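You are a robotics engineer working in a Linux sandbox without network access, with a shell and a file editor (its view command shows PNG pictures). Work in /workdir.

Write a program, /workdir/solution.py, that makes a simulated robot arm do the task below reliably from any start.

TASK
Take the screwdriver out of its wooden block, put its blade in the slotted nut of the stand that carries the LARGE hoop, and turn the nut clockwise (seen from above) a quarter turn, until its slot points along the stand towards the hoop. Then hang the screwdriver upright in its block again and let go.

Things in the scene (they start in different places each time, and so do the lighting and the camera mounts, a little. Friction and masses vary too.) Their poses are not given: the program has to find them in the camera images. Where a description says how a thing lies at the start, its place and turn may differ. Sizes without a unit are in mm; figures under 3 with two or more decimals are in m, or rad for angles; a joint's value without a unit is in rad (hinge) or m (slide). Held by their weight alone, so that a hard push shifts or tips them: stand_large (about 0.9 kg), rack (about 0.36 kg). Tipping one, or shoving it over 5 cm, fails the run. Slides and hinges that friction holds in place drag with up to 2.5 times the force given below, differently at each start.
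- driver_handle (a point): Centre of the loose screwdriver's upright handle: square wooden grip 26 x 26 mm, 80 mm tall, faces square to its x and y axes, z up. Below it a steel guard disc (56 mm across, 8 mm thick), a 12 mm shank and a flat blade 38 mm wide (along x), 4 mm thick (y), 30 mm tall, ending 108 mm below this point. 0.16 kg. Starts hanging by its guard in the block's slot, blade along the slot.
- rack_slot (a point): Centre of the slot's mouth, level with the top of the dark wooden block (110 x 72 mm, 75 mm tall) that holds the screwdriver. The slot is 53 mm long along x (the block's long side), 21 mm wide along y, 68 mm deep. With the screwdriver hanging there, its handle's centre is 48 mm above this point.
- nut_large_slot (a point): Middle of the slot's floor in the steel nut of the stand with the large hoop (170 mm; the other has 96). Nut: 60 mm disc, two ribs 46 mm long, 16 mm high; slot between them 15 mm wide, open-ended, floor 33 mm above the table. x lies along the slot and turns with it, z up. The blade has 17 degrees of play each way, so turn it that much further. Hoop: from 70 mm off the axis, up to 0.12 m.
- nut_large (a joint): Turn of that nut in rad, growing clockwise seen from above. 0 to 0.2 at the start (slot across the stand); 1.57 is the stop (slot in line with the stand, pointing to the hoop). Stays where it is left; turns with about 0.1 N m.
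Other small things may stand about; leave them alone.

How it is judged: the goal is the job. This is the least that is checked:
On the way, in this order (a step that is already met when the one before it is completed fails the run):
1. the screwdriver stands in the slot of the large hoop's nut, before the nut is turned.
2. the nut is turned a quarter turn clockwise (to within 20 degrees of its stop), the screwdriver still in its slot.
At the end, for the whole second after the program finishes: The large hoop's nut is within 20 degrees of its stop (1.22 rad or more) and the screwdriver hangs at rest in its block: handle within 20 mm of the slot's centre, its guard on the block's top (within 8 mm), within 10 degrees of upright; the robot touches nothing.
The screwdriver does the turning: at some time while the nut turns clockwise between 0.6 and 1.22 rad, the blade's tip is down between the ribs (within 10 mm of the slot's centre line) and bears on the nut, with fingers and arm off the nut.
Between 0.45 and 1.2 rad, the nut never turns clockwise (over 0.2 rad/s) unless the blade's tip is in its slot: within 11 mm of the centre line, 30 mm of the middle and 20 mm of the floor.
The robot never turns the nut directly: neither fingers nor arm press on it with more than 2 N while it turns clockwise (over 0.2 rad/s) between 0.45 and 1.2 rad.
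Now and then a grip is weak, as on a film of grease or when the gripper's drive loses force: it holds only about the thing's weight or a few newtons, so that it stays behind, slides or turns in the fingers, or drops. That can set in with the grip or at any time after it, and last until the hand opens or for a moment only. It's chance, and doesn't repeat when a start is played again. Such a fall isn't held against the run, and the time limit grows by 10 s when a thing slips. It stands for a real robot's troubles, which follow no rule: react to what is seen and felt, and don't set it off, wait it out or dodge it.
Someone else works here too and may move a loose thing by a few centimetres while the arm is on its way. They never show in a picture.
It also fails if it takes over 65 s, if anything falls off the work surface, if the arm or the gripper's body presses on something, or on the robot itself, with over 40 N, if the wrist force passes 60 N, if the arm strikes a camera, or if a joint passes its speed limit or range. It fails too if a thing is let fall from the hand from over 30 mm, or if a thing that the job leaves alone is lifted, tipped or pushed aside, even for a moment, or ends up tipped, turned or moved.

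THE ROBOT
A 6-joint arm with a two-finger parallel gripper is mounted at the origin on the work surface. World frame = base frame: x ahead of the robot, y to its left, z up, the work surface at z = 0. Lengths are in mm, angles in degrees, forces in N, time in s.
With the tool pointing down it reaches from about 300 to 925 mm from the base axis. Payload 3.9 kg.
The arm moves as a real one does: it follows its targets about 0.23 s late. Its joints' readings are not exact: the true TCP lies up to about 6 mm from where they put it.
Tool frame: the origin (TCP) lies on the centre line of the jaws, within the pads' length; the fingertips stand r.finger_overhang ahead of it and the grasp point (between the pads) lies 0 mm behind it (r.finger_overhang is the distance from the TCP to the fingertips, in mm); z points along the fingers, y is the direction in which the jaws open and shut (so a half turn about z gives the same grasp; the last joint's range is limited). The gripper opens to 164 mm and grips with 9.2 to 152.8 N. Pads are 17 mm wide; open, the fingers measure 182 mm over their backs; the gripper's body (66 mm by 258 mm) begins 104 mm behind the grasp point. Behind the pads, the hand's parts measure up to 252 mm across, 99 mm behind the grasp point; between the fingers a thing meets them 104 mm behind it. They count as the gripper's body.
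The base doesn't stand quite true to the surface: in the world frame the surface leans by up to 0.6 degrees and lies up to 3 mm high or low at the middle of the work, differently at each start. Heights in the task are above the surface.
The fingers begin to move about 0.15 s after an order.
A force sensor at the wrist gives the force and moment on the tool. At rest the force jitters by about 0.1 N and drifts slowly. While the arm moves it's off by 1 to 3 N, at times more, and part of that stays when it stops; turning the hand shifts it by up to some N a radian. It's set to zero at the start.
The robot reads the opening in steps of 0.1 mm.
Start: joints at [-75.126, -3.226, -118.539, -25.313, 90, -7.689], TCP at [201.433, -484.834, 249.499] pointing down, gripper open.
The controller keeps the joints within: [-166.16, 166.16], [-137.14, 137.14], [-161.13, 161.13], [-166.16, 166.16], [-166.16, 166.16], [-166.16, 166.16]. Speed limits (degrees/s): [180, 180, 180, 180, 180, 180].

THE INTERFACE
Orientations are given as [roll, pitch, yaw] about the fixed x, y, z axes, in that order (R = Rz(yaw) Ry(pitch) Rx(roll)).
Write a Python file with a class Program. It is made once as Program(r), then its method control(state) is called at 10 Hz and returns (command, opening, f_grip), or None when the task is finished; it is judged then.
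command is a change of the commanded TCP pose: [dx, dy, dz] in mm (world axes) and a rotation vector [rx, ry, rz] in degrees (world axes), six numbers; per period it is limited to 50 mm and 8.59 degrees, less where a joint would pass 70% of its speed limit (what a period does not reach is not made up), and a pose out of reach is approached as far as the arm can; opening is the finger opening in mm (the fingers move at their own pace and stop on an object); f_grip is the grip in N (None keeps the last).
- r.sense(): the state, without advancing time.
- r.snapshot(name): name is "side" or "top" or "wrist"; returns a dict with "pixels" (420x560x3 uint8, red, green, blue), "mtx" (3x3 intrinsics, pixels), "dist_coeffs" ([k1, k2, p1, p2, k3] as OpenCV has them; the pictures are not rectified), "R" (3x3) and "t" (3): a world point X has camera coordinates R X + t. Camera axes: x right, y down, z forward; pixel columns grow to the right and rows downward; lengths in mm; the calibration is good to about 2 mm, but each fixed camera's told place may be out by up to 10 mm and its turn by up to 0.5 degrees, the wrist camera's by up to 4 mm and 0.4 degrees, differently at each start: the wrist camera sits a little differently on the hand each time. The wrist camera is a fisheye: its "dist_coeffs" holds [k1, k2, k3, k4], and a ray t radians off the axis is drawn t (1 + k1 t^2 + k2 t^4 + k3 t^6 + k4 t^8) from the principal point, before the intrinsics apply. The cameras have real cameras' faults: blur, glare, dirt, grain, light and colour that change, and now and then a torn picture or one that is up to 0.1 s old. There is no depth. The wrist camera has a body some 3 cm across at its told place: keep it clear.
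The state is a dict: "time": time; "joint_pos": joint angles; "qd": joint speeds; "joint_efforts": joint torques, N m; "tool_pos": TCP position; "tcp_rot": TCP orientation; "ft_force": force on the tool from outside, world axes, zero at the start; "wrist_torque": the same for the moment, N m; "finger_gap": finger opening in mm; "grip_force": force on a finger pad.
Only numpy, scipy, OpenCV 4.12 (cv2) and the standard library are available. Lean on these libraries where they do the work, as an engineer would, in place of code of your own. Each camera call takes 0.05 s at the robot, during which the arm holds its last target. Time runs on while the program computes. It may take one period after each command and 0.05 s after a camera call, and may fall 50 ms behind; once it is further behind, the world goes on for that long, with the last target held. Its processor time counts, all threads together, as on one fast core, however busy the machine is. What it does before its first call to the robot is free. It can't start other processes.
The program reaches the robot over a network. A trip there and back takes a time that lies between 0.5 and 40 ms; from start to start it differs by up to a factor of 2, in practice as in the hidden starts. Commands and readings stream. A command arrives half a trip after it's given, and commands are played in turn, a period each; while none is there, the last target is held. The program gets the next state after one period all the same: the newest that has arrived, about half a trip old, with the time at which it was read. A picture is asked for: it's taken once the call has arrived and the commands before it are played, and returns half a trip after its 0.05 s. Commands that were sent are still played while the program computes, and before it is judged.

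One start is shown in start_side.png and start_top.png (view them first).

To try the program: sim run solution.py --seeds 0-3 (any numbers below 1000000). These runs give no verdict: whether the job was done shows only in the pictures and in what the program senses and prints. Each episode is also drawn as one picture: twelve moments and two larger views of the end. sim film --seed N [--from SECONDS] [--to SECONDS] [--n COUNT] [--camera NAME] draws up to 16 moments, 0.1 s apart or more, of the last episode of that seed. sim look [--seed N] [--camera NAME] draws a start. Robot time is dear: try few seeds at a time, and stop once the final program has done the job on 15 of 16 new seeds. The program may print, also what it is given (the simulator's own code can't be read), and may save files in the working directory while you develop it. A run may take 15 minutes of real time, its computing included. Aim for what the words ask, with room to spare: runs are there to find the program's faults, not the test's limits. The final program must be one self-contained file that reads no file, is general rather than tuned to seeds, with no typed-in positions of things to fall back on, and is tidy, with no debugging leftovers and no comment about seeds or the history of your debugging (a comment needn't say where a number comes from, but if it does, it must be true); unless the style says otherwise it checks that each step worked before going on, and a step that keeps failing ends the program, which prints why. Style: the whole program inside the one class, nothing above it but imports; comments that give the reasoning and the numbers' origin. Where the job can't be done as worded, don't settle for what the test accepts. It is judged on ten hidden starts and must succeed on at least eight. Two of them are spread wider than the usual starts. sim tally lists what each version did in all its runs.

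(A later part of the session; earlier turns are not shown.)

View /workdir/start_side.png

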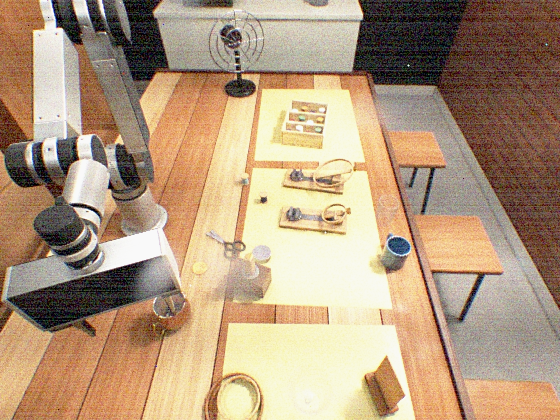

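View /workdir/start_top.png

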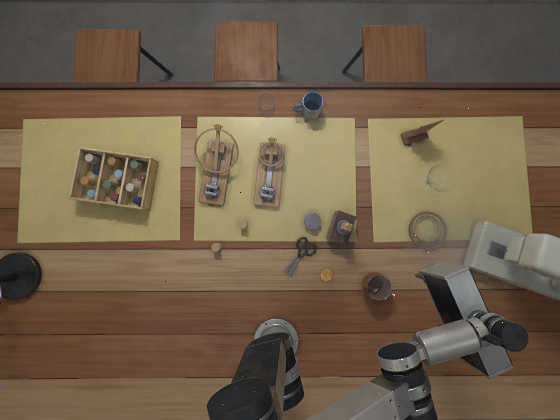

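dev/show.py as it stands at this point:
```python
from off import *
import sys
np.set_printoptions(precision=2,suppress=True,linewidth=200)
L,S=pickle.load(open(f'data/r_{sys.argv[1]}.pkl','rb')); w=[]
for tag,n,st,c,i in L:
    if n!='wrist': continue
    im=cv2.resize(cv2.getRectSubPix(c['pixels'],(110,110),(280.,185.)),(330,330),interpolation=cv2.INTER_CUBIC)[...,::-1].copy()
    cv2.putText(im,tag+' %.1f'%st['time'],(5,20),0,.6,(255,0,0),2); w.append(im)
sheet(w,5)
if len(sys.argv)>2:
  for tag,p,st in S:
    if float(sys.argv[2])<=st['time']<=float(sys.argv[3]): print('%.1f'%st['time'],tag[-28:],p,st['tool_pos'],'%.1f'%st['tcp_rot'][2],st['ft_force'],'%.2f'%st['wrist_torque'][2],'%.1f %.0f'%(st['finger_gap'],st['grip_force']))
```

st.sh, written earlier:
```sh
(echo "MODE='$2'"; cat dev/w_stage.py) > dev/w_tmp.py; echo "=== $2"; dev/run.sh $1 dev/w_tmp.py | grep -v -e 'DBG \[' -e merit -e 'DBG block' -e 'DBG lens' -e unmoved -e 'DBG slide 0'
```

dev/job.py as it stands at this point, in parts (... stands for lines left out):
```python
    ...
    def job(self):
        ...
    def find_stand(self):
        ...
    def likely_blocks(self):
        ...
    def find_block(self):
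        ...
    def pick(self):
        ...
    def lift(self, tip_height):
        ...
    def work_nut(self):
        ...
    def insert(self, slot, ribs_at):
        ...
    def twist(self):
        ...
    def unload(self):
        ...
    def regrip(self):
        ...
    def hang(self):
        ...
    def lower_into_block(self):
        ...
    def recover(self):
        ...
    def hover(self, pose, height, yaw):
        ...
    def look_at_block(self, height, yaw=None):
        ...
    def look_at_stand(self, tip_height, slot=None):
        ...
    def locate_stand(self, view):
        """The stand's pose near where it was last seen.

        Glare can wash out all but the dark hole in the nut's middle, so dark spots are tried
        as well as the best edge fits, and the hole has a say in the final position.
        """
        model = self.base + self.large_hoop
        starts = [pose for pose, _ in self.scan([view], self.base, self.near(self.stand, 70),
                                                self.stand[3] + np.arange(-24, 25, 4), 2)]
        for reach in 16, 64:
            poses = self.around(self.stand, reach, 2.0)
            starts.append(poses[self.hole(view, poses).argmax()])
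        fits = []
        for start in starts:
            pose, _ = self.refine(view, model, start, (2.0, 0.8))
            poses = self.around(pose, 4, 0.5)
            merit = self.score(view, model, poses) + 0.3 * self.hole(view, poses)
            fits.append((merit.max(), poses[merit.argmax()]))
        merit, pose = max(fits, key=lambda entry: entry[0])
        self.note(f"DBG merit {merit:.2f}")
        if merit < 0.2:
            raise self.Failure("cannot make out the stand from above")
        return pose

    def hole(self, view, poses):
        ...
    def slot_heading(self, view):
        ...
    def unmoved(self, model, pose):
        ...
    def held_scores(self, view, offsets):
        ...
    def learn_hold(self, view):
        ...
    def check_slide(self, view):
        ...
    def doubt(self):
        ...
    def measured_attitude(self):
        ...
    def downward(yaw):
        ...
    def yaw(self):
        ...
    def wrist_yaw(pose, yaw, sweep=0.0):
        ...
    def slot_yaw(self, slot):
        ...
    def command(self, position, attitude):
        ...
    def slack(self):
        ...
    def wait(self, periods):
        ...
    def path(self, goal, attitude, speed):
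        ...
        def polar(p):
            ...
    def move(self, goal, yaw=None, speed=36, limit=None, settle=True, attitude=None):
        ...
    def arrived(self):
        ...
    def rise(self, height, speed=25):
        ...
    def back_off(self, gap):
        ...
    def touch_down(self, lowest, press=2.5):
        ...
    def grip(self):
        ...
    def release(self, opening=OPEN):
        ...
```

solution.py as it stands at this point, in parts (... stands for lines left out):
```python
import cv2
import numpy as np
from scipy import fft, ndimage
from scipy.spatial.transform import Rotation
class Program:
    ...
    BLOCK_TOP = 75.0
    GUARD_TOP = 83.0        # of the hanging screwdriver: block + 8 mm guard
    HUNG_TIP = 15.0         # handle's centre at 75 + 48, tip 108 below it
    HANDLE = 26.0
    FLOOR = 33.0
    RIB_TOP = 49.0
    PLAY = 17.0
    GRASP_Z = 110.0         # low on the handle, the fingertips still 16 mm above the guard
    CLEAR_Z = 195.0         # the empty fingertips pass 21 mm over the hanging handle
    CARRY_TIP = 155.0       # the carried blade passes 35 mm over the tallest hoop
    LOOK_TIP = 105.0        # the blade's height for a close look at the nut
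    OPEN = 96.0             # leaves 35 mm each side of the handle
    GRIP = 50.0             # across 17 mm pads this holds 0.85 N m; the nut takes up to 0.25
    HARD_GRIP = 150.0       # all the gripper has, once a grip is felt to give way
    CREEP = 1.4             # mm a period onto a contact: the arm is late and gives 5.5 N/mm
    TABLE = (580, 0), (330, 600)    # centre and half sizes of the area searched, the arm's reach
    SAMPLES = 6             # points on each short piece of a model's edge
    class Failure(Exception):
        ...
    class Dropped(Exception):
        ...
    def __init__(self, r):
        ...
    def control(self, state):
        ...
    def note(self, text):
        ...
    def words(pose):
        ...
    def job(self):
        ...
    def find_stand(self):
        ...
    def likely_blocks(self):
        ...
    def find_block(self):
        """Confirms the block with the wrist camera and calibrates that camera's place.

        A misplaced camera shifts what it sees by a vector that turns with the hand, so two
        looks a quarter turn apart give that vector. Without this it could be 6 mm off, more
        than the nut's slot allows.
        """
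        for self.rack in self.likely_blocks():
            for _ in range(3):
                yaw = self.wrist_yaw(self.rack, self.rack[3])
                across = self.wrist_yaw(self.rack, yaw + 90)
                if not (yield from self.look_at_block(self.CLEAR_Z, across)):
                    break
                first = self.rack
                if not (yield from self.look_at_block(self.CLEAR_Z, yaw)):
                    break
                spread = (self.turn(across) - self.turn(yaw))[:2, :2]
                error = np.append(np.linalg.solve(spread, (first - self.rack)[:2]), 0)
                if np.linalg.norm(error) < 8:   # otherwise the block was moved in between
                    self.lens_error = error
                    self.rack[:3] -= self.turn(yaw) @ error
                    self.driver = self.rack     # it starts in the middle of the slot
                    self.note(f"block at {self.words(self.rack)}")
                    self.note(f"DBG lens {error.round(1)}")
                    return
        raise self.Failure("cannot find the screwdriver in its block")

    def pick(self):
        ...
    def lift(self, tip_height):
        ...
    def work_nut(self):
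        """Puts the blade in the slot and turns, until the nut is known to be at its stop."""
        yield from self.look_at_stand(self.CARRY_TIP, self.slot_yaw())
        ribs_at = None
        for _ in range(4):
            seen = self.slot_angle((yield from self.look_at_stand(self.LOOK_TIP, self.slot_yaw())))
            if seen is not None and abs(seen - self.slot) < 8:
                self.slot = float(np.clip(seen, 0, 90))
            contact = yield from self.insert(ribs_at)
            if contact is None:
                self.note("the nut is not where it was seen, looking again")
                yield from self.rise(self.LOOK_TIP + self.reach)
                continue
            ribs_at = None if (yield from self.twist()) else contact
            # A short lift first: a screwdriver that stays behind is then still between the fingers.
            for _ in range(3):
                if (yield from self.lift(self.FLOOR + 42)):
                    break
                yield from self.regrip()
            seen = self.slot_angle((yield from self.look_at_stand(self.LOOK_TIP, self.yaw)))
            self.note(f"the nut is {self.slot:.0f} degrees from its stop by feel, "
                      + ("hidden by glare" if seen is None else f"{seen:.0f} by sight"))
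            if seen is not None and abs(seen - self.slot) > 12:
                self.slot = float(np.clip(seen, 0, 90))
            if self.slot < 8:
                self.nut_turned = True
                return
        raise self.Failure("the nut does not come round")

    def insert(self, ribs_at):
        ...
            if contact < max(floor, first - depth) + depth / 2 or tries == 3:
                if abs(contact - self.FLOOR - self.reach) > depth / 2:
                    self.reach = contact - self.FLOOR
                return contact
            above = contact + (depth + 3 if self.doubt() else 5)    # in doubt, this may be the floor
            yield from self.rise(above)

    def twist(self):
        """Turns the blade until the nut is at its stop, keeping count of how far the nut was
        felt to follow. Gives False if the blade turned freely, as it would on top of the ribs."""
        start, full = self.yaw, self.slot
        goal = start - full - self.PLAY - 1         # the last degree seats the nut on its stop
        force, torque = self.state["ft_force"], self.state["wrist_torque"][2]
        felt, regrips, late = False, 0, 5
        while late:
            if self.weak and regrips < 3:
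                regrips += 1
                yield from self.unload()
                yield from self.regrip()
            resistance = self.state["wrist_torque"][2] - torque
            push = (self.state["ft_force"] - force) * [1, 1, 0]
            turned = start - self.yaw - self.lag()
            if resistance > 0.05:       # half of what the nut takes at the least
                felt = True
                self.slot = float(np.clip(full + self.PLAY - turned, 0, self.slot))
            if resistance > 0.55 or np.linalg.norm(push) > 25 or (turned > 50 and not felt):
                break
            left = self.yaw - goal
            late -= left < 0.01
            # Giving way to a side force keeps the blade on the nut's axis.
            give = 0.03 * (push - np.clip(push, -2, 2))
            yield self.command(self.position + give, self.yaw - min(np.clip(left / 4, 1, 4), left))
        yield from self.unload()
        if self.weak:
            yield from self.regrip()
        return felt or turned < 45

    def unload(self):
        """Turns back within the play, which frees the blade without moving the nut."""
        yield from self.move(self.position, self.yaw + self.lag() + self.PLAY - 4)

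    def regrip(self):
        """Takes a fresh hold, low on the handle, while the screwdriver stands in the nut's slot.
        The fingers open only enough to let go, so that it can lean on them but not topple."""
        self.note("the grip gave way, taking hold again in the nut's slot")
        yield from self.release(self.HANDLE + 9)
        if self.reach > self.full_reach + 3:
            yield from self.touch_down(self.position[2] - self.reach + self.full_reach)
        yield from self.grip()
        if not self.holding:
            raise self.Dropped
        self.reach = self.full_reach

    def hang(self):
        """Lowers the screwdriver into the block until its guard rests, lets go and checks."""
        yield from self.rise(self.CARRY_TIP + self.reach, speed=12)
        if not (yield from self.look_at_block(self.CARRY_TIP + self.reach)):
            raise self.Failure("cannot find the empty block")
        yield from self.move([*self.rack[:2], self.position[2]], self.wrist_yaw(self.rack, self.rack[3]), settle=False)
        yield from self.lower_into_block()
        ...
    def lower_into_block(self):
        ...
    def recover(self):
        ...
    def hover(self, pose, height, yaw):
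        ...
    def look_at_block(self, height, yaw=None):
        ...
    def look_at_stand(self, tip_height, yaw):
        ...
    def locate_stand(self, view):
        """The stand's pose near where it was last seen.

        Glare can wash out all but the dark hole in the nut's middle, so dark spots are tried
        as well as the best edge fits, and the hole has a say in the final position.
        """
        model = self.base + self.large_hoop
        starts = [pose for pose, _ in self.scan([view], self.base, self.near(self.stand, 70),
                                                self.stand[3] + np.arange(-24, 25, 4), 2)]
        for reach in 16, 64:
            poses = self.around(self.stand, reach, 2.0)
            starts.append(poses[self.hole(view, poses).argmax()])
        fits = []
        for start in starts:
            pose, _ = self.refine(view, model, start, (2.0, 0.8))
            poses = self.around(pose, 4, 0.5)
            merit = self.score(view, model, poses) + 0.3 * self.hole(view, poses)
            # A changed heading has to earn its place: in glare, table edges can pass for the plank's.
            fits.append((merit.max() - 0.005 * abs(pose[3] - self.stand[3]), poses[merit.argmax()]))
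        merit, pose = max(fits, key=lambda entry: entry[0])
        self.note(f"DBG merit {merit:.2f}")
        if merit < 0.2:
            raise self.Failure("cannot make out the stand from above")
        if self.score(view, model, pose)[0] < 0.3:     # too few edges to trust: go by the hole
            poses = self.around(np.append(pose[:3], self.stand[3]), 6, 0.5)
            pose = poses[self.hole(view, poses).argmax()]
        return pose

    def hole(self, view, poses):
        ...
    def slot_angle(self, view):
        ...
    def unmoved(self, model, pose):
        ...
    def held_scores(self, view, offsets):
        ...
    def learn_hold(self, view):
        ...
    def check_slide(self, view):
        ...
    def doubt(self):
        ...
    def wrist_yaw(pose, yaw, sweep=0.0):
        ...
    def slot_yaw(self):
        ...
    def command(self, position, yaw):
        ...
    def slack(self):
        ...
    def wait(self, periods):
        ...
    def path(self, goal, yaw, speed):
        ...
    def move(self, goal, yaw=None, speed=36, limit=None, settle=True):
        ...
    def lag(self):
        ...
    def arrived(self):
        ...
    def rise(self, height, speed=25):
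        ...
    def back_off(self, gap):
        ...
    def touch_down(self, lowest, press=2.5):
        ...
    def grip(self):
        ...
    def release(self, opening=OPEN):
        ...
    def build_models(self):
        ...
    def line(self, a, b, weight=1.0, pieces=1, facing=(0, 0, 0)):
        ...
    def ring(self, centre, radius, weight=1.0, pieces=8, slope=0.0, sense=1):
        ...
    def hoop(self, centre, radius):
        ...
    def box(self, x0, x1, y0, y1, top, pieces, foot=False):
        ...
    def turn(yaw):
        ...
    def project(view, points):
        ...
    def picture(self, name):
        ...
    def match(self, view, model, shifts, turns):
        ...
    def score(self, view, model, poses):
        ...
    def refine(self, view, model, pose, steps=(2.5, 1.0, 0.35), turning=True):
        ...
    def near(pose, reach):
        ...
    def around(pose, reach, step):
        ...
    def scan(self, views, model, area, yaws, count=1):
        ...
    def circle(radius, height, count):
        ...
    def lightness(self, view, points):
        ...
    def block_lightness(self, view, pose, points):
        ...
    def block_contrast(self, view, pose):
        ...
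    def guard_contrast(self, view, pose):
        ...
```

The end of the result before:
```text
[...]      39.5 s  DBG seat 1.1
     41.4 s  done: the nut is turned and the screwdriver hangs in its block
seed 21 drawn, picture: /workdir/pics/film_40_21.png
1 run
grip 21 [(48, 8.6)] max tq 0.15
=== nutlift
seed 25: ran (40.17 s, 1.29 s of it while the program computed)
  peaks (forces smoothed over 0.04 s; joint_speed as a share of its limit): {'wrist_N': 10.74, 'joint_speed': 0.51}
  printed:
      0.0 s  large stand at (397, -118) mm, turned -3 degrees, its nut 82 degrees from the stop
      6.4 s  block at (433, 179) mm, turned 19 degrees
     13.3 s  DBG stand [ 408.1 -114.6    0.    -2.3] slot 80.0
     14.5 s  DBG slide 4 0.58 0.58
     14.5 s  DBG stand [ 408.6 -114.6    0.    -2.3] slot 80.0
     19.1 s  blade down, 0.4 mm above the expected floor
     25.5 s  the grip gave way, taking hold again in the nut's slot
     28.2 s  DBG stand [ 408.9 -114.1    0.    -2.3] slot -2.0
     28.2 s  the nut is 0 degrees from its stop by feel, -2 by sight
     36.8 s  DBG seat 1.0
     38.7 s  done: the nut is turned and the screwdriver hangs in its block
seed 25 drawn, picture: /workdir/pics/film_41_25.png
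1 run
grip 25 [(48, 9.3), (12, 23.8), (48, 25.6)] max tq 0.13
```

```bash
cd /workdir; python3 dev/show.py 24 25.4 30 | cut -c1-170
```

View /workdir/pics/film_37_24.png

```text
25.5 work_nut/twist [370.2 318.2 129.9  80.8] [369.9  317.54 129.31] 84.8 [ 0.84 -0.22  0.69] 0.01 25.7 50
25.8 work_nut/twist [370.2 318.2 129.9  76.8] [369.87 317.56 129.8 ] 84.7 [ 0.7   0.01 -1.29] 0.01 25.7 50
25.9 work_nut/twist [370.2 318.2 129.9  72.8] [370.06 317.65 130.04] 83.4 [ 0.86  0.01 -1.34] 0.03 25.7 50
26.0 work_nut/twist [370.2 318.2 129.9  68.8] [370.09 317.69 130.11] 80.8 [ 0.27  0.29 -2.09] 0.01 25.7 50
26.1 work_nut/twist [370.2 318.2 129.9  64.8] [370.06 317.67 130.1 ] 77.4 [ 0.09 -0.33 -1.5 ] 0.03 25.7 50
26.2 work_nut/twist [370.2 318.2 129.9  60.8] [370.08 317.68 130.13] 73.7 [-0.09 -0.33 -1.9 ] 0.02 25.7 50
26.3 work_nut/twist [370.2 318.2 129.9  56.8] [370.34 317.56 130.25] 69.8 [ 1.74 -0.79 -2.25] 0.05 25.7 50
26.4 work_nut/twist [370.2 318.2 129.9  52.8] [370.28 317.67 130.24] 65.9 [ 0.46  0.43 -2.5 ] 0.23 25.7 50
26.5 work_nut/twist [370.2 318.2 129.9  48.8] [370.28 317.69 130.27] 61.9 [ 0.68  1.38 -2.32] 0.21 25.7 50
26.6 work_nut/twist [370.2 318.2 129.9  44.8] [370.23 317.74 130.23] 57.9 [ 0.62  1.73 -1.78] 0.23 25.8 50
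26.7 work_nut/twist [370.2 318.2 129.9  40.8] [370.28 317.72 130.25] 53.9 [ 0.68  1.19 -1.45] 0.23 25.8 50
26.8 work_nut/twist [370.2 318.2 129.9  36.8] [370.22 317.72 130.23] 49.9 [ 0.89  1.19 -2.01] 0.23 25.8 50
26.9 work_nut/twist [370.2 318.2 129.9  32.8] [370.26 317.72 130.25] 45.9 [ 0.88  1.39 -1.99] 0.23 25.8 50
27.0 work_nut/twist [370.2 318.2 129.9  28.8] [370.27 317.72 130.28] 41.9 [ 0.69  1.67 -1.94] 0.21 25.8 50
27.1 work_nut/twist [370.2 318.2 129.9  24.8] [370.27 317.7  130.25] 37.9 [ 0.21  1.59 -2.08] 0.22 25.8 50
27.2 work_nut/twist [370.2 318.2 129.9  20.8] [370.24 317.71 130.24] 33.9 [-0.09  0.96 -2.04] 0.21 25.8 50
27.3 work_nut/twist [370.2 318.2 129.9  16.8] [370.27 317.73 130.28] 29.9 [ 0.47  1.16 -1.92] 0.20 25.8 50
27.4 work_nut/twist [370.2 318.2 129.9  12.8] [370.26 317.73 130.27] 25.9 [ 0.02  0.99 -1.94] 0.21 25.8 50
27.5 work_nut/twist [370.2 318.2 129.9   8.8] [370.28 317.71 130.24] 21.9 [-0.17  1.12 -1.85] 0.22 25.8 50
27.6 work_nut/twist [370.2 318.2 129.9   4.8] [370.23 317.68 130.21] 17.9 [-0.04  1.28 -1.9 ] 0.21 25.8 50
27.7 work_nut/twist [370.2 318.2 129.9   0.8] [370.27 317.71 130.25] 13.9 [ 0.33  1.31 -2.15] 0.19 25.8 50
27.8 work_nut/twist [370.2 318.2 129.9  -3.2] [370.27 317.72 130.27] 9.9 [ 0.67  0.82 -1.37] 0.21 25.8 50
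27.9 work_nut/twist [370.2  318.2  129.9   -6.95] [370.26 317.72 130.26] 5.9 [-0.09  0.9  -1.6 ] 0.20 25.8 50
28.0 work_nut/twist [370.2  318.2  129.9   -9.76] [370.28 317.72 130.27] 1.9 [-0.1   0.4  -2.31] 0.21 25.8 50
28.1 work_nut/twist [370.2  318.2  129.9  -11.87] [370.28 317.72 130.27] -2.0 [ 0.34  1.12 -1.83] 0.21 25.8 50
28.2 work_nut/twist [370.2  318.2  129.9  -13.45] [370.28 317.74 130.29] -5.5 [ 0.63  1.17 -2.33] 0.20 25.8 50
28.3 work_nut/twist [370.2  318.2  129.9  -14.64] [370.27 317.69 130.25] -8.4 [ 0.    1.47 -2.25] 0.19 25.8 50
28.4 work_nut/twist [370.2  318.2  129.9  -15.64] [370.26 317.72 130.26] -10.8 [ 0.77  1.2  -1.75] 0.19 25.8 50
28.5 work_nut/twist [370.2  318.2  129.9  -16.64] [370.28 317.7  130.26] -12.6 [ 0.43  1.61 -2.25] 0.18 25.8 50
28.6 work_nut/twist [370.2  318.2  129.9  -17.64] [370.27 317.71 130.26] -14.0 [ 0.78  1.05 -2.08] 0.19 25.8 50
28.7 work_nut/twist [370.2 318.2 129.9 -18.2] [370.28 317.7  130.3 ] -15.2 [ 0.64  1.   -2.79] 0.20 25.8 50
28.8 work_nut/twist [370.2 318.2 129.9 -18.2] [370.28 317.71 130.3 ] -16.3 [ 0.01  0.83 -3.34] 0.20 25.8 50
28.9 work_nut/twist [370.2 318.2 129.9 -18.2] [370.25 317.72 130.3 ] -17.2 [ 0.48  0.94 -2.99] 0.19 25.8 50
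29.0 work_nut/twist [370.2 318.2 129.9 -18.2] [370.26 317.73 130.31] -17.7 [ 0.41  0.63 -2.87] 0.18 25.8 50
29.1 work_nut/twist [370.2 318.2 129.9 -18.2] [370.27 317.72 130.32] -18.0 [ 0.49  0.85 -2.77] 0.20 25.8 50
29.2 work_nut/twist [370.2 318.2 129.9 -18.2] [370.28 317.72 130.34] -18.1 [ 0.58  0.68 -3.05] 0.19 25.8 50
29.3 work_nut/twist/unload/move [370.2  318.2  129.9  -14.94] [370.28 317.72 130.33] -18.2 [ 0.56  0.61 -2.87] 0.19 25.8 50
29.4 work_nut/twist/unload/move [370.2  318.2  129.9   -8.43] [370.24 317.73 130.32] -18.2 [ 0.53  0.68 -2.94] 0.18 25.8 50
29.5 work_nut/twist/unload/move [370.2  318.2  129.9   -5.17] [370.28 317.73 130.35] -17.1 [ 0.76 -0.04 -2.24] -0.00 25.7 50
29.6 work_nut/twist/unload/move [370.2  318.2  129.9   -5.17] [370.28 317.72 130.35] -14.0 [ 0.32  0.23 -2.9 ] -0.00 25.7 50
29.7 work_nut/twist/unload/move [370.2  318.2  129.9   -5.17] [370.29 317.71 130.36] -10.2 [-0.11  0.09 -2.44] 0.01 25.7 50
29.8 work_nut/twist/unload/move [370.2  318.2  129.9   -5.17] [370.3  317.72 130.36] -7.6 [-0.03  0.41 -2.23] 0.00 25.7 50
29.9 work_nut/twist/unload/move [370.2  318.2  129.9   -5.17] [370.3  317.75 130.38] -6.2 [ 0.15  0.09 -2.42] -0.01 25.7 50
30.0 work_nut/lift [370.2  318.2  136.69  -5.17] [370.27 317.75 130.36] -5.6 [ 0.05  0.27 -2.19] 0.00 25.7 50
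```

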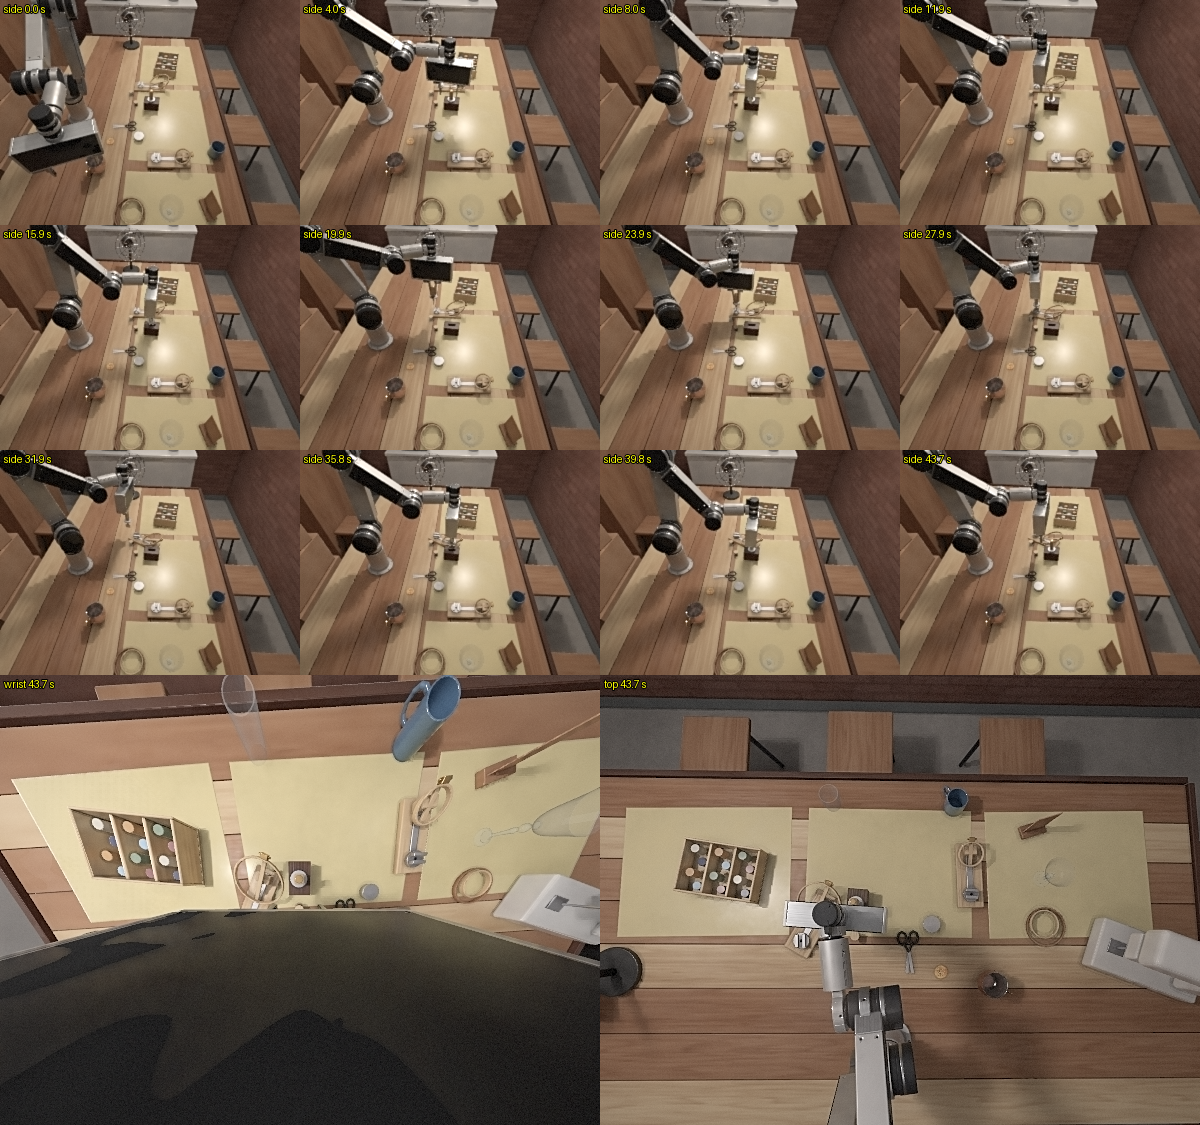

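```bash
cd /workdir; python3 - <<'E'
s=open('solution.py').read()
def rep(a,b):
    global s
    assert s.count(a)==1,a
    s=s.replace(a,b)
def cut(a,b,new=''):
    global s
    i=s.index(a); j=s.index(b,i); s=s[:i]+new+s[j:]
rep('''            # A changed heading has to earn its place: in glare, table edges can pass for the plank's.
            fits.append((merit.max() - 0.005 * abs(pose[3] - self.stand[3]), poses[merit.argmax()]))
''','''            fits.append((merit.max(), poses[merit.argmax()]))
''')
rep('''        if self.score(view, model, pose)[0] < 0.3:     # too few edges to trust: go by the hole
            poses = self.around(np.append(pose[:3], self.stand[3]), 6, 0.5)
''','''        if self.score(view, model, pose)[0] < 0.25:
            # Too few edges: go by the hole alone, and believe only a large change of heading.
            if abs(pose[3] - self.stand[3]) < 7:
                pose[3] = self.stand[3]
            poses = self.around(pose, 6, 0.5)
''')
rep("self.stand[3] + np.arange(-24, 25, 4), 2)]","self.stand[3] + np.arange(-36, 25, 4), 2)]")
rep('''            ribs_at = None if (yield from self.twist()) else contact
''','''            for _ in range(3):
                ribs_at = None if (yield from self.twist()) else contact
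                if not self.weak:
                    break
                yield from self.regrip()
                if self.slot < 3:
                    break
''')
rep('''            seen = self.slot_angle((yield from self.look_at_stand(self.LOOK_TIP, self.yaw)))
''','''            heading = self.stand[3]
            seen = self.slot_angle((yield from self.look_at_stand(self.LOOK_TIP, self.yaw)))
            self.slot = max(self.slot + heading - self.stand[3], 0)     # the stand may have swung along
''')
cut("    def twist(","    def regrip(",'''    def twist(self):
        """Turns the blade until the nut is at its stop or the grip gives way, keeping count of
        how far the nut was felt to follow. Gives False if the blade found no rib to push."""
        if self.weak:
            return True
        start, height = self.yaw, self.position[2]
        in_line = start - ((start - self.stand[3] + 45) % 180 - 45)
        goal = in_line - self.PLAY - 1      # the last degree seats the nut on its stop
        force, torque = self.state["ft_force"], self.state["wrist_torque"][2]

        def resistance():
            return self.state["wrist_torque"][2] - torque

        def load():
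            return self.state["ft_force"] - force

        # Take up the play lightly: half the nut's least torque shows that the blade has a rib.
        while resistance() < 0.05 and self.yaw > goal:
            if start - self.yaw > 2 * self.PLAY + 8:
                return False
            yield self.command(self.position, self.yaw - (3 if start - self.yaw < 9 else 1.5))
        # A stiff nut can hold harder than the table holds the stand, which would then swing
        # round with it. Bearing down pins the stand; the late arm takes the 9 N on to about 18.
        while load()[2] < 9 and height - self.position[2] < 9:
            yield self.command(self.position - [0, 0, 0.5], self.yaw)
        late = 5
        while late and not self.weak:
            if resistance() > 0.05:
                self.slot = float(np.clip(self.yaw + self.lag() + self.PLAY - in_line, 0, self.slot))
            push = load() * [1, 1, 0]
            if resistance() > 0.6 or np.linalg.norm(push) > 25:
                break
            self.weak = load()[2] < 5       # the handle slides up the fingers
            left = max(self.yaw - goal, 0)
            late -= left < 0.01
            # Giving way to a side force keeps the blade on the nut's axis.
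            give = 0.03 * (push - np.clip(push, -2, 2))
            yield self.command(self.position + give, self.yaw - min(np.clip(left / 4, 1, 4), left))
        # Take the weight off, then turn back within the play: the blade comes free, the nut stays.
        if self.weak:
            self.reach -= height - self.position[2]
            height = self.position[2]
        yield self.command(np.append(self.position[:2], height + 0.5), self.yaw + self.lag())
        yield from self.wait(3)
        yield from self.move(self.position, self.yaw + self.PLAY - 5)
        return True

''')
rep('''        if self.reach > self.full_reach + 3:
            yield from self.touch_down(self.position[2] - self.reach + self.full_reach)
''','''        height = self.position[2] - self.reach + self.full_reach
        if height < self.position[2] - 3:
            yield from self.touch_down(height)
        else:
            yield from self.rise(height)
''')
open('solution.py','w').write(s)
E
bash dev/st.sh 24 none; python3 dev/show.py 24 19.5 26.5 | cut -c1-170; bash dev/st.sh 20 twist
```

```text
=== none
seed 24: ran (39.0 s, 0.74 s of it while the program computed)
  peaks (forces smoothed over 0.04 s; joint_speed as a share of its limit): {'wrist_N': 20.92, 'joint_speed': 0.46}; upsets: ['stand_large was moved 35 mm at 5.3 s']
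  printed:
      0.0 s  large stand at (395, 339) mm, turned -0 degrees, its nut 85 degrees from the stop
      5.8 s  block at (497, 123) mm, turned -4 degrees
     10.6 s  DBG slide 20 0.57 0.55
     13.5 s  DBG stand [369.9 318.    0.    0. ] slot None
     14.5 s  DBG stand [370.6 317.8   0.    0. ] slot None
     19.0 s  blade down, 0.5 mm above the expected floor
     27.0 s  DBG stand [369.3 319.3   0.   -1.2] slot None
     27.0 s  the nut is 1 degrees from its stop by feel, hidden by glare
     35.6 s  DBG seat 0.0
     37.5 s  done: the nut is turned and the screwdriver hangs in its block
seed 24 drawn, picture: /workdir/pics/film_42_24.png
1 run
grip 24 [(48, 8.6)] max tq 0.23
19.5 work_nut/twist [370.6  317.8  129.86  74.54] [370.55 317.26 130.12] 82.0 [ 0.3   0.84 -1.81] 0.02 25.8 49
19.6 work_nut/twist [370.6  317.8  129.86  73.04] [370.52 317.27 130.13] 79.5 [ 1.21  0.09 -2.16] 0.02 25.8 49
19.7 work_nut/twist [370.6  317.8  129.86  71.54] [370.56 317.26 130.12] 77.2 [ 0.79 -0.01 -1.98] 0.01 25.8 49
19.8 work_nut/twist [370.6  317.8  129.86  70.04] [370.57 317.26 130.15] 75.3 [ 0.24 -0.43 -2.28] 0.02 25.8 49
19.9 work_nut/twist [370.6  317.8  129.86  68.54] [370.56 317.27 130.14] 73.6 [ 0.09 -0.18 -1.67] 0.01 25.8 49
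20.0 work_nut/twist [370.6  317.8  129.86  67.04] [370.76 317.31 130.32] 72.0 [ 2.09 -0.5  -2.19] 0.05 25.8 49
20.1 work_nut/twist [370.6  317.8  129.36  67.04] [370.88 317.26 130.38] 70.5 [ 1.92 -0.35 -2.22] 0.13 25.8 49
20.2 work_nut/twist [370.6  317.8  128.86  67.04] [370.82 317.41 130.43] 69.0 [ 0.71  1.01 -1.56] 0.22 25.8 49
20.3 work_nut/twist [370.6  317.8  128.36  67.04] [370.77 317.49 130.42] 68.0 [ 0.44  0.67 -1.56] 0.21 25.8 49
20.4 work_nut/twist [370.6  317.8  127.86  67.04] [370.87 317.58 130.45] 67.4 [-0.38  0.43 -2.75] 0.21 25.8 49
20.5 work_nut/twist [370.6  317.8  127.36  67.04] [371.23 317.82 130.36] 67.2 [-1.08  0.22 -0.22] 0.17 25.8 49
20.6 work_nut/twist [370.6  317.8  126.86  67.04] [371.22 317.79 129.76] 67.1 [-0.35 -0.05 -0.41] 0.18 25.8 49
20.7 work_nut/twist [370.6  317.8  126.36  67.04] [371.26 317.8  129.23] 67.1 [-1.42 -1.11  5.42] 0.20 25.8 49
20.8 work_nut/twist [370.51 317.8  126.36  63.04] [371.55 318.09 129.17] 67.1 [-4.04 -1.56 11.64] 0.16 25.8 49
20.9 work_nut/twist [370.39 317.79 126.36  59.04] [371.83 318.33 129.1 ] 67.0 [-5.27 -2.34 15.57] 0.16 25.8 49
21.0 work_nut/twist [370.28 317.79 126.36  55.04] [372.08 318.61 129.13] 65.7 [-4.55 -1.9  16.97] 0.22 25.8 49
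21.1 work_nut/twist [370.16 317.78 126.36  51.04] [372.13 318.64 129.11] 63.1 [-5.02 -2.13 18.07] 0.22 25.8 49
21.2 work_nut/twist [370.05 317.75 126.36  47.04] [372.14 318.65 129.11] 59.7 [-4.78 -3.04 17.9 ] 0.21 25.8 49
21.3 work_nut/twist [369.99 317.74 126.36  43.04] [372.12 318.67 129.11] 56.0 [-3.23 -2.19 16.96] 0.23 25.8 49
21.4 work_nut/twist [369.92 317.72 126.36  39.04] [372.14 318.65 129.1 ] 52.1 [-3.47 -2.78 17.49] 0.22 25.8 49
21.5 work_nut/twist [369.88 317.7  126.36  35.04] [372.15 318.63 129.11] 48.1 [-2.15 -2.68 18.32] 0.23 25.8 49
21.6 work_nut/twist [369.84 317.68 126.36  31.04] [372.18 318.62 129.12] 44.1 [-2.43 -2.62 18.52] 0.21 25.8 49
21.7 work_nut/twist [369.8  317.65 126.36  27.04] [372.19 318.54 129.09] 40.1 [-2.41 -2.88 18.1 ] 0.21 25.8 49
21.8 work_nut/twist [369.79 317.65 126.36  23.04] [372.22 318.51 129.1 ] 36.2 [-1.49 -2.   18.75] 0.22 25.8 49
21.9 work_nut/twist [369.76 317.62 126.36  19.04] [372.22 318.45 129.05] 32.2 [-2.09 -2.81 18.54] 0.22 25.8 49
22.0 work_nut/twist [369.74 317.6  126.36  15.04] [372.25 318.42 129.08] 28.2 [-1.92 -2.48 19.27] 0.22 25.8 49
22.1 work_nut/twist [369.74 317.56 126.36  11.04] [372.27 318.39 129.08] 24.2 [-1.06 -3.25 18.68] 0.22 25.8 49
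22.2 work_nut/twist [369.73 317.54 126.36   7.04] [372.28 318.34 129.07] 20.2 [-1.43 -2.61 19.31] 0.20 25.8 49
22.3 work_nut/twist [369.73 317.51 126.36   3.04] [372.32 318.28 129.07] 16.2 [-1.04 -3.14 19.34] 0.22 25.8 49
22.4 work_nut/twist [369.73 317.49 126.36  -0.96] [372.35 318.25 129.08] 12.2 [-0.98 -2.72 19.51] 0.20 25.8 49
22.5 work_nut/twist [369.72 317.44 126.36  -4.96] [372.39 318.17 129.07] 8.2 [-1.14 -3.37 19.43] 0.21 25.8 49
22.6 work_nut/twist [369.72 317.39 126.36  -8.21] [372.42 318.13 129.09] 4.2 [-0.83 -3.72 19.52] 0.21 25.8 49
22.7 work_nut/twist [369.72 317.34 126.36 -10.65] [372.39 318.05 129.06] 0.2 [-0.12 -3.48 19.7 ] 0.22 25.8 49
22.8 work_nut/twist [369.72 317.28 126.36 -12.48] [372.36 317.98 129.04] -3.6 [-1.15 -3.91 19.51] 0.21 25.8 49
22.9 work_nut/twist [369.72 317.2  126.36 -13.85] [372.39 317.95 129.08] -6.8 [-1.08 -4.81 20.22] 0.20 25.8 49
23.0 work_nut/twist [369.71 317.14 126.36 -14.88] [372.37 317.92 129.09] -9.4 [-1.35 -4.02 21.02] 0.21 25.8 49
23.1 work_nut/twist [369.71 317.06 126.36 -15.88] [372.33 317.88 129.06] -11.5 [-0.66 -4.32 20.47] 0.20 25.8 49
23.2 work_nut/twist [369.71 317.   126.36 -16.88] [372.29 317.81 129.05] -13.1 [-0.7  -4.19 20.72] 0.20 25.8 49
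23.3 work_nut/twist [369.71 316.92 126.36 -17.88] [372.27 317.8  129.07] -14.3 [-0.49 -4.6  19.93] 0.19 25.8 49
23.4 work_nut/twist [369.71 316.84 126.36 -17.96] [372.22 317.79 129.05] -15.5 [-0.98 -4.6  20.08] 0.20 25.8 49
23.5 work_nut/twist [369.71 316.77 126.36 -17.96] [372.2  317.73 129.04] -16.5 [-0.88 -4.2  19.97] 0.21 25.8 49
23.6 work_nut/twist [369.71 316.7  126.36 -17.96] [372.18 317.7  129.06] -17.2 [-0.59 -4.19 19.84] 0.20 25.8 49
23.7 work_nut/twist [369.71 316.64 126.36 -17.96] [372.13 317.72 129.07] -17.6 [ 0.02 -3.91 19.53] 0.20 25.8 49
23.8 work_nut/twist [369.71 316.6  126.36 -17.96] [372.14 317.65 129.09] -17.8 [-0.06 -3.3  19.04] 0.19 25.8 49
23.9 work_nut/twist [369.71 316.58 126.36 -17.96] [372.13 317.6  129.06] -17.8 [-0.01 -2.76 18.71] 0.19 25.8 49
24.0 work_nut/twist [369.71 316.58 130.36 -17.86] [372.13 317.58 129.07] -17.9 [ 0.17 -2.37 18.18] 0.20 25.8 49
24.1 work_nut/twist/wait [369.71 316.58 130.36 -17.86] [372.11 317.57 129.12] -17.9 [ 0.1  -1.81 14.7 ] 0.19 25.8 49
24.2 work_nut/twist/wait [369.71 316.58 130.36 -17.86] [371.07 317.38 129.27] -17.9 [2.73 2.41 3.05] 0.19 25.8 49
24.3 work_nut/twist/wait [369.71 316.58 130.36 -17.86] [369.6  316.67 129.27] -17.9 [2.02 1.77 0.48] 0.14 25.8 49
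24.4 work_nut/twist/move [369.71 316.58 130.36 -14.86] [368.95 316.09 129.33] -17.9 [ 1.11  1.33 -2.61] 0.12 25.8 49
24.5 work_nut/twist/move [369.71 316.58 130.36  -8.86] [368.84 316.03 129.62] -17.8 [ 0.09  1.42 -3.01] 0.10 25.8 49
24.6 work_nut/twist/move [369.71 316.58 130.36  -5.86] [369.08 316.01 129.99] -16.8 [-0.03  0.41 -1.73] -0.02 25.8 49
24.7 work_nut/twist/move [369.71 316.58 130.36  -5.86] [369.27 315.99 130.24] -13.9 [ 0.34 -0.04 -1.84] -0.00 25.8 49
24.8 work_nut/twist/move [369.71 316.58 130.36  -5.86] [369.29 315.97 130.25] -10.4 [-0.13 -0.15 -2.  ] 0.00 25.8 49
24.9 work_nut/twist/move [369.71 316.58 130.36  -5.86] [369.29 315.97 130.28] -8.0 [-0.2   0.06 -2.04] 0.01 25.8 49
25.0 work_nut/twist/move [369.71 316.58 130.36  -5.86] [369.43 316.   130.39] -6.8 [-0.19 -0.2  -1.8 ] 0.01 25.8 49
25.1 work_nut/lift [369.71 316.58 137.07  -5.86] [369.51 316.06 130.52] -6.3 [ 0.27 -0.16 -1.76] 0.01 25.8 49
25.2 work_nut/lift [369.71 316.58 150.49  -5.86] [369.62 316.12 130.75] -6.0 [ 0.07 -0.15 -2.43] 0.01 25.8 49
25.3 work_nut/lift [369.71 316.58 163.91  -5.86] [369.56 316.07 132.82] -5.9 [ 0.1  -0.63 -3.81] 0.01 25.8 49
25.4 work_nut/lift [369.71 316.58 170.62  -5.86] [369.61 316.15 139.3 ] -5.9 [ 0.12  0.05 -4.05] 0.00 25.8 49
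25.5 work_nut/lift [369.71 316.58 170.62  -5.86] [369.96 316.31 149.5 ] -5.9 [-0.38 -0.71 -0.92] -0.00 25.8 49
25.6 work_nut/lift [369.71 316.58 170.62  -5.86] [370.24 316.5  159.68] -5.9 [-0.08 -0.05 -1.22] -0.01 25.8 49
25.7 work_nut/lift [369.71 316.58 170.62  -5.86] [370.22 316.5  166.18] -5.9 [ 0.03 -0.04 -0.46] -0.00 25.8 49
25.8 work_nut/lift [369.71 316.58 170.62  -5.86] [369.97 316.28 168.96] -5.9 [-0.05  0.06 -1.12] 0.00 25.8 49
25.9 nut/look_at_stand/hover/move [362.21 318.48 173.95  -5.86] [369.78 316.21 170.09] -5.9 [ 0.16 -0.19 -1.08] -0.00 25.8 49
26.2 nut/look_at_stand/hover/move [347.25 321.86 180.62  -5.86] [369.71 316.1  170.98] -5.9 [ 0.16 -0.04 -1.89] 0.01 25.8 49
26.3 nut/look_at_stand/hover/move [324.97 325.88 190.62  -5.86] [368.16 316.65 172.7 ] -5.9 [ 1.57 -0.87 -2.32] 0.01 25.8 49
26.4 nut/look_at_stand/hover/move [310.23 327.86 197.29  -5.86] [360.96 318.63 176.36] -5.9 [ 2.15 -0.55 -4.06] 0.00 25.8 49
26.5 nut/look_at_stand/hover/move [302.91 328.65 200.62  -5.86] [347.11 321.58 182.25] -5.9 [ 0.18  0.34 -2.65] -0.00 25.8 49
=== twist
seed 20: ran (49.83 s, 0.93 s of it while the program computed)
  peaks (forces smoothed over 0.04 s; joint_speed as a share of its limit): {'wrist_N': 29.74, 'joint_speed': 0.44}; upsets: ['stand_large was moved 26 mm at 12.4 s']
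  printed:
      0.0 s  large stand at (445, 162) mm, turned 0 degrees, its nut 87 degrees from the stop
      5.6 s  block at (628, -354) mm, turned -10 degrees
     13.9 s  DBG stand [425.5 186.9   0.    1.9] slot None
     14.9 s  DBG stand [426.3 186.6   0.    2.4] slot None
     19.9 s  blade down, -5.4 mm above the expected floor
     23.3 s  the grip gave way, taking hold again in the nut's slot
     27.8 s  the grip gave way, taking hold again in the nut's slot
     35.3 s  DBG slide 4 0.57 0.57
     36.4 s  DBG stand [4.263e+02 1.874e+02 0.000e+00 3.000e-01] slot 2.0
     36.4 s  the nut is 2 degrees from its stop by feel, 2 by sight
     40.0 s  DBG slide 4 0.64 0.64
     46.5 s  DBG seat 0.0
     48.4 s  done: the nut is turned and the screwdriver hangs in its block
seed 20 drawn, picture: /workdir/pics/film_43_20.png
1 run
grip 20 [(48, 8.4), (12, 21.1), (48, 23.4), (36, 24.5), (12, 24.6), (48, 28.5)] max tq 0.16
```

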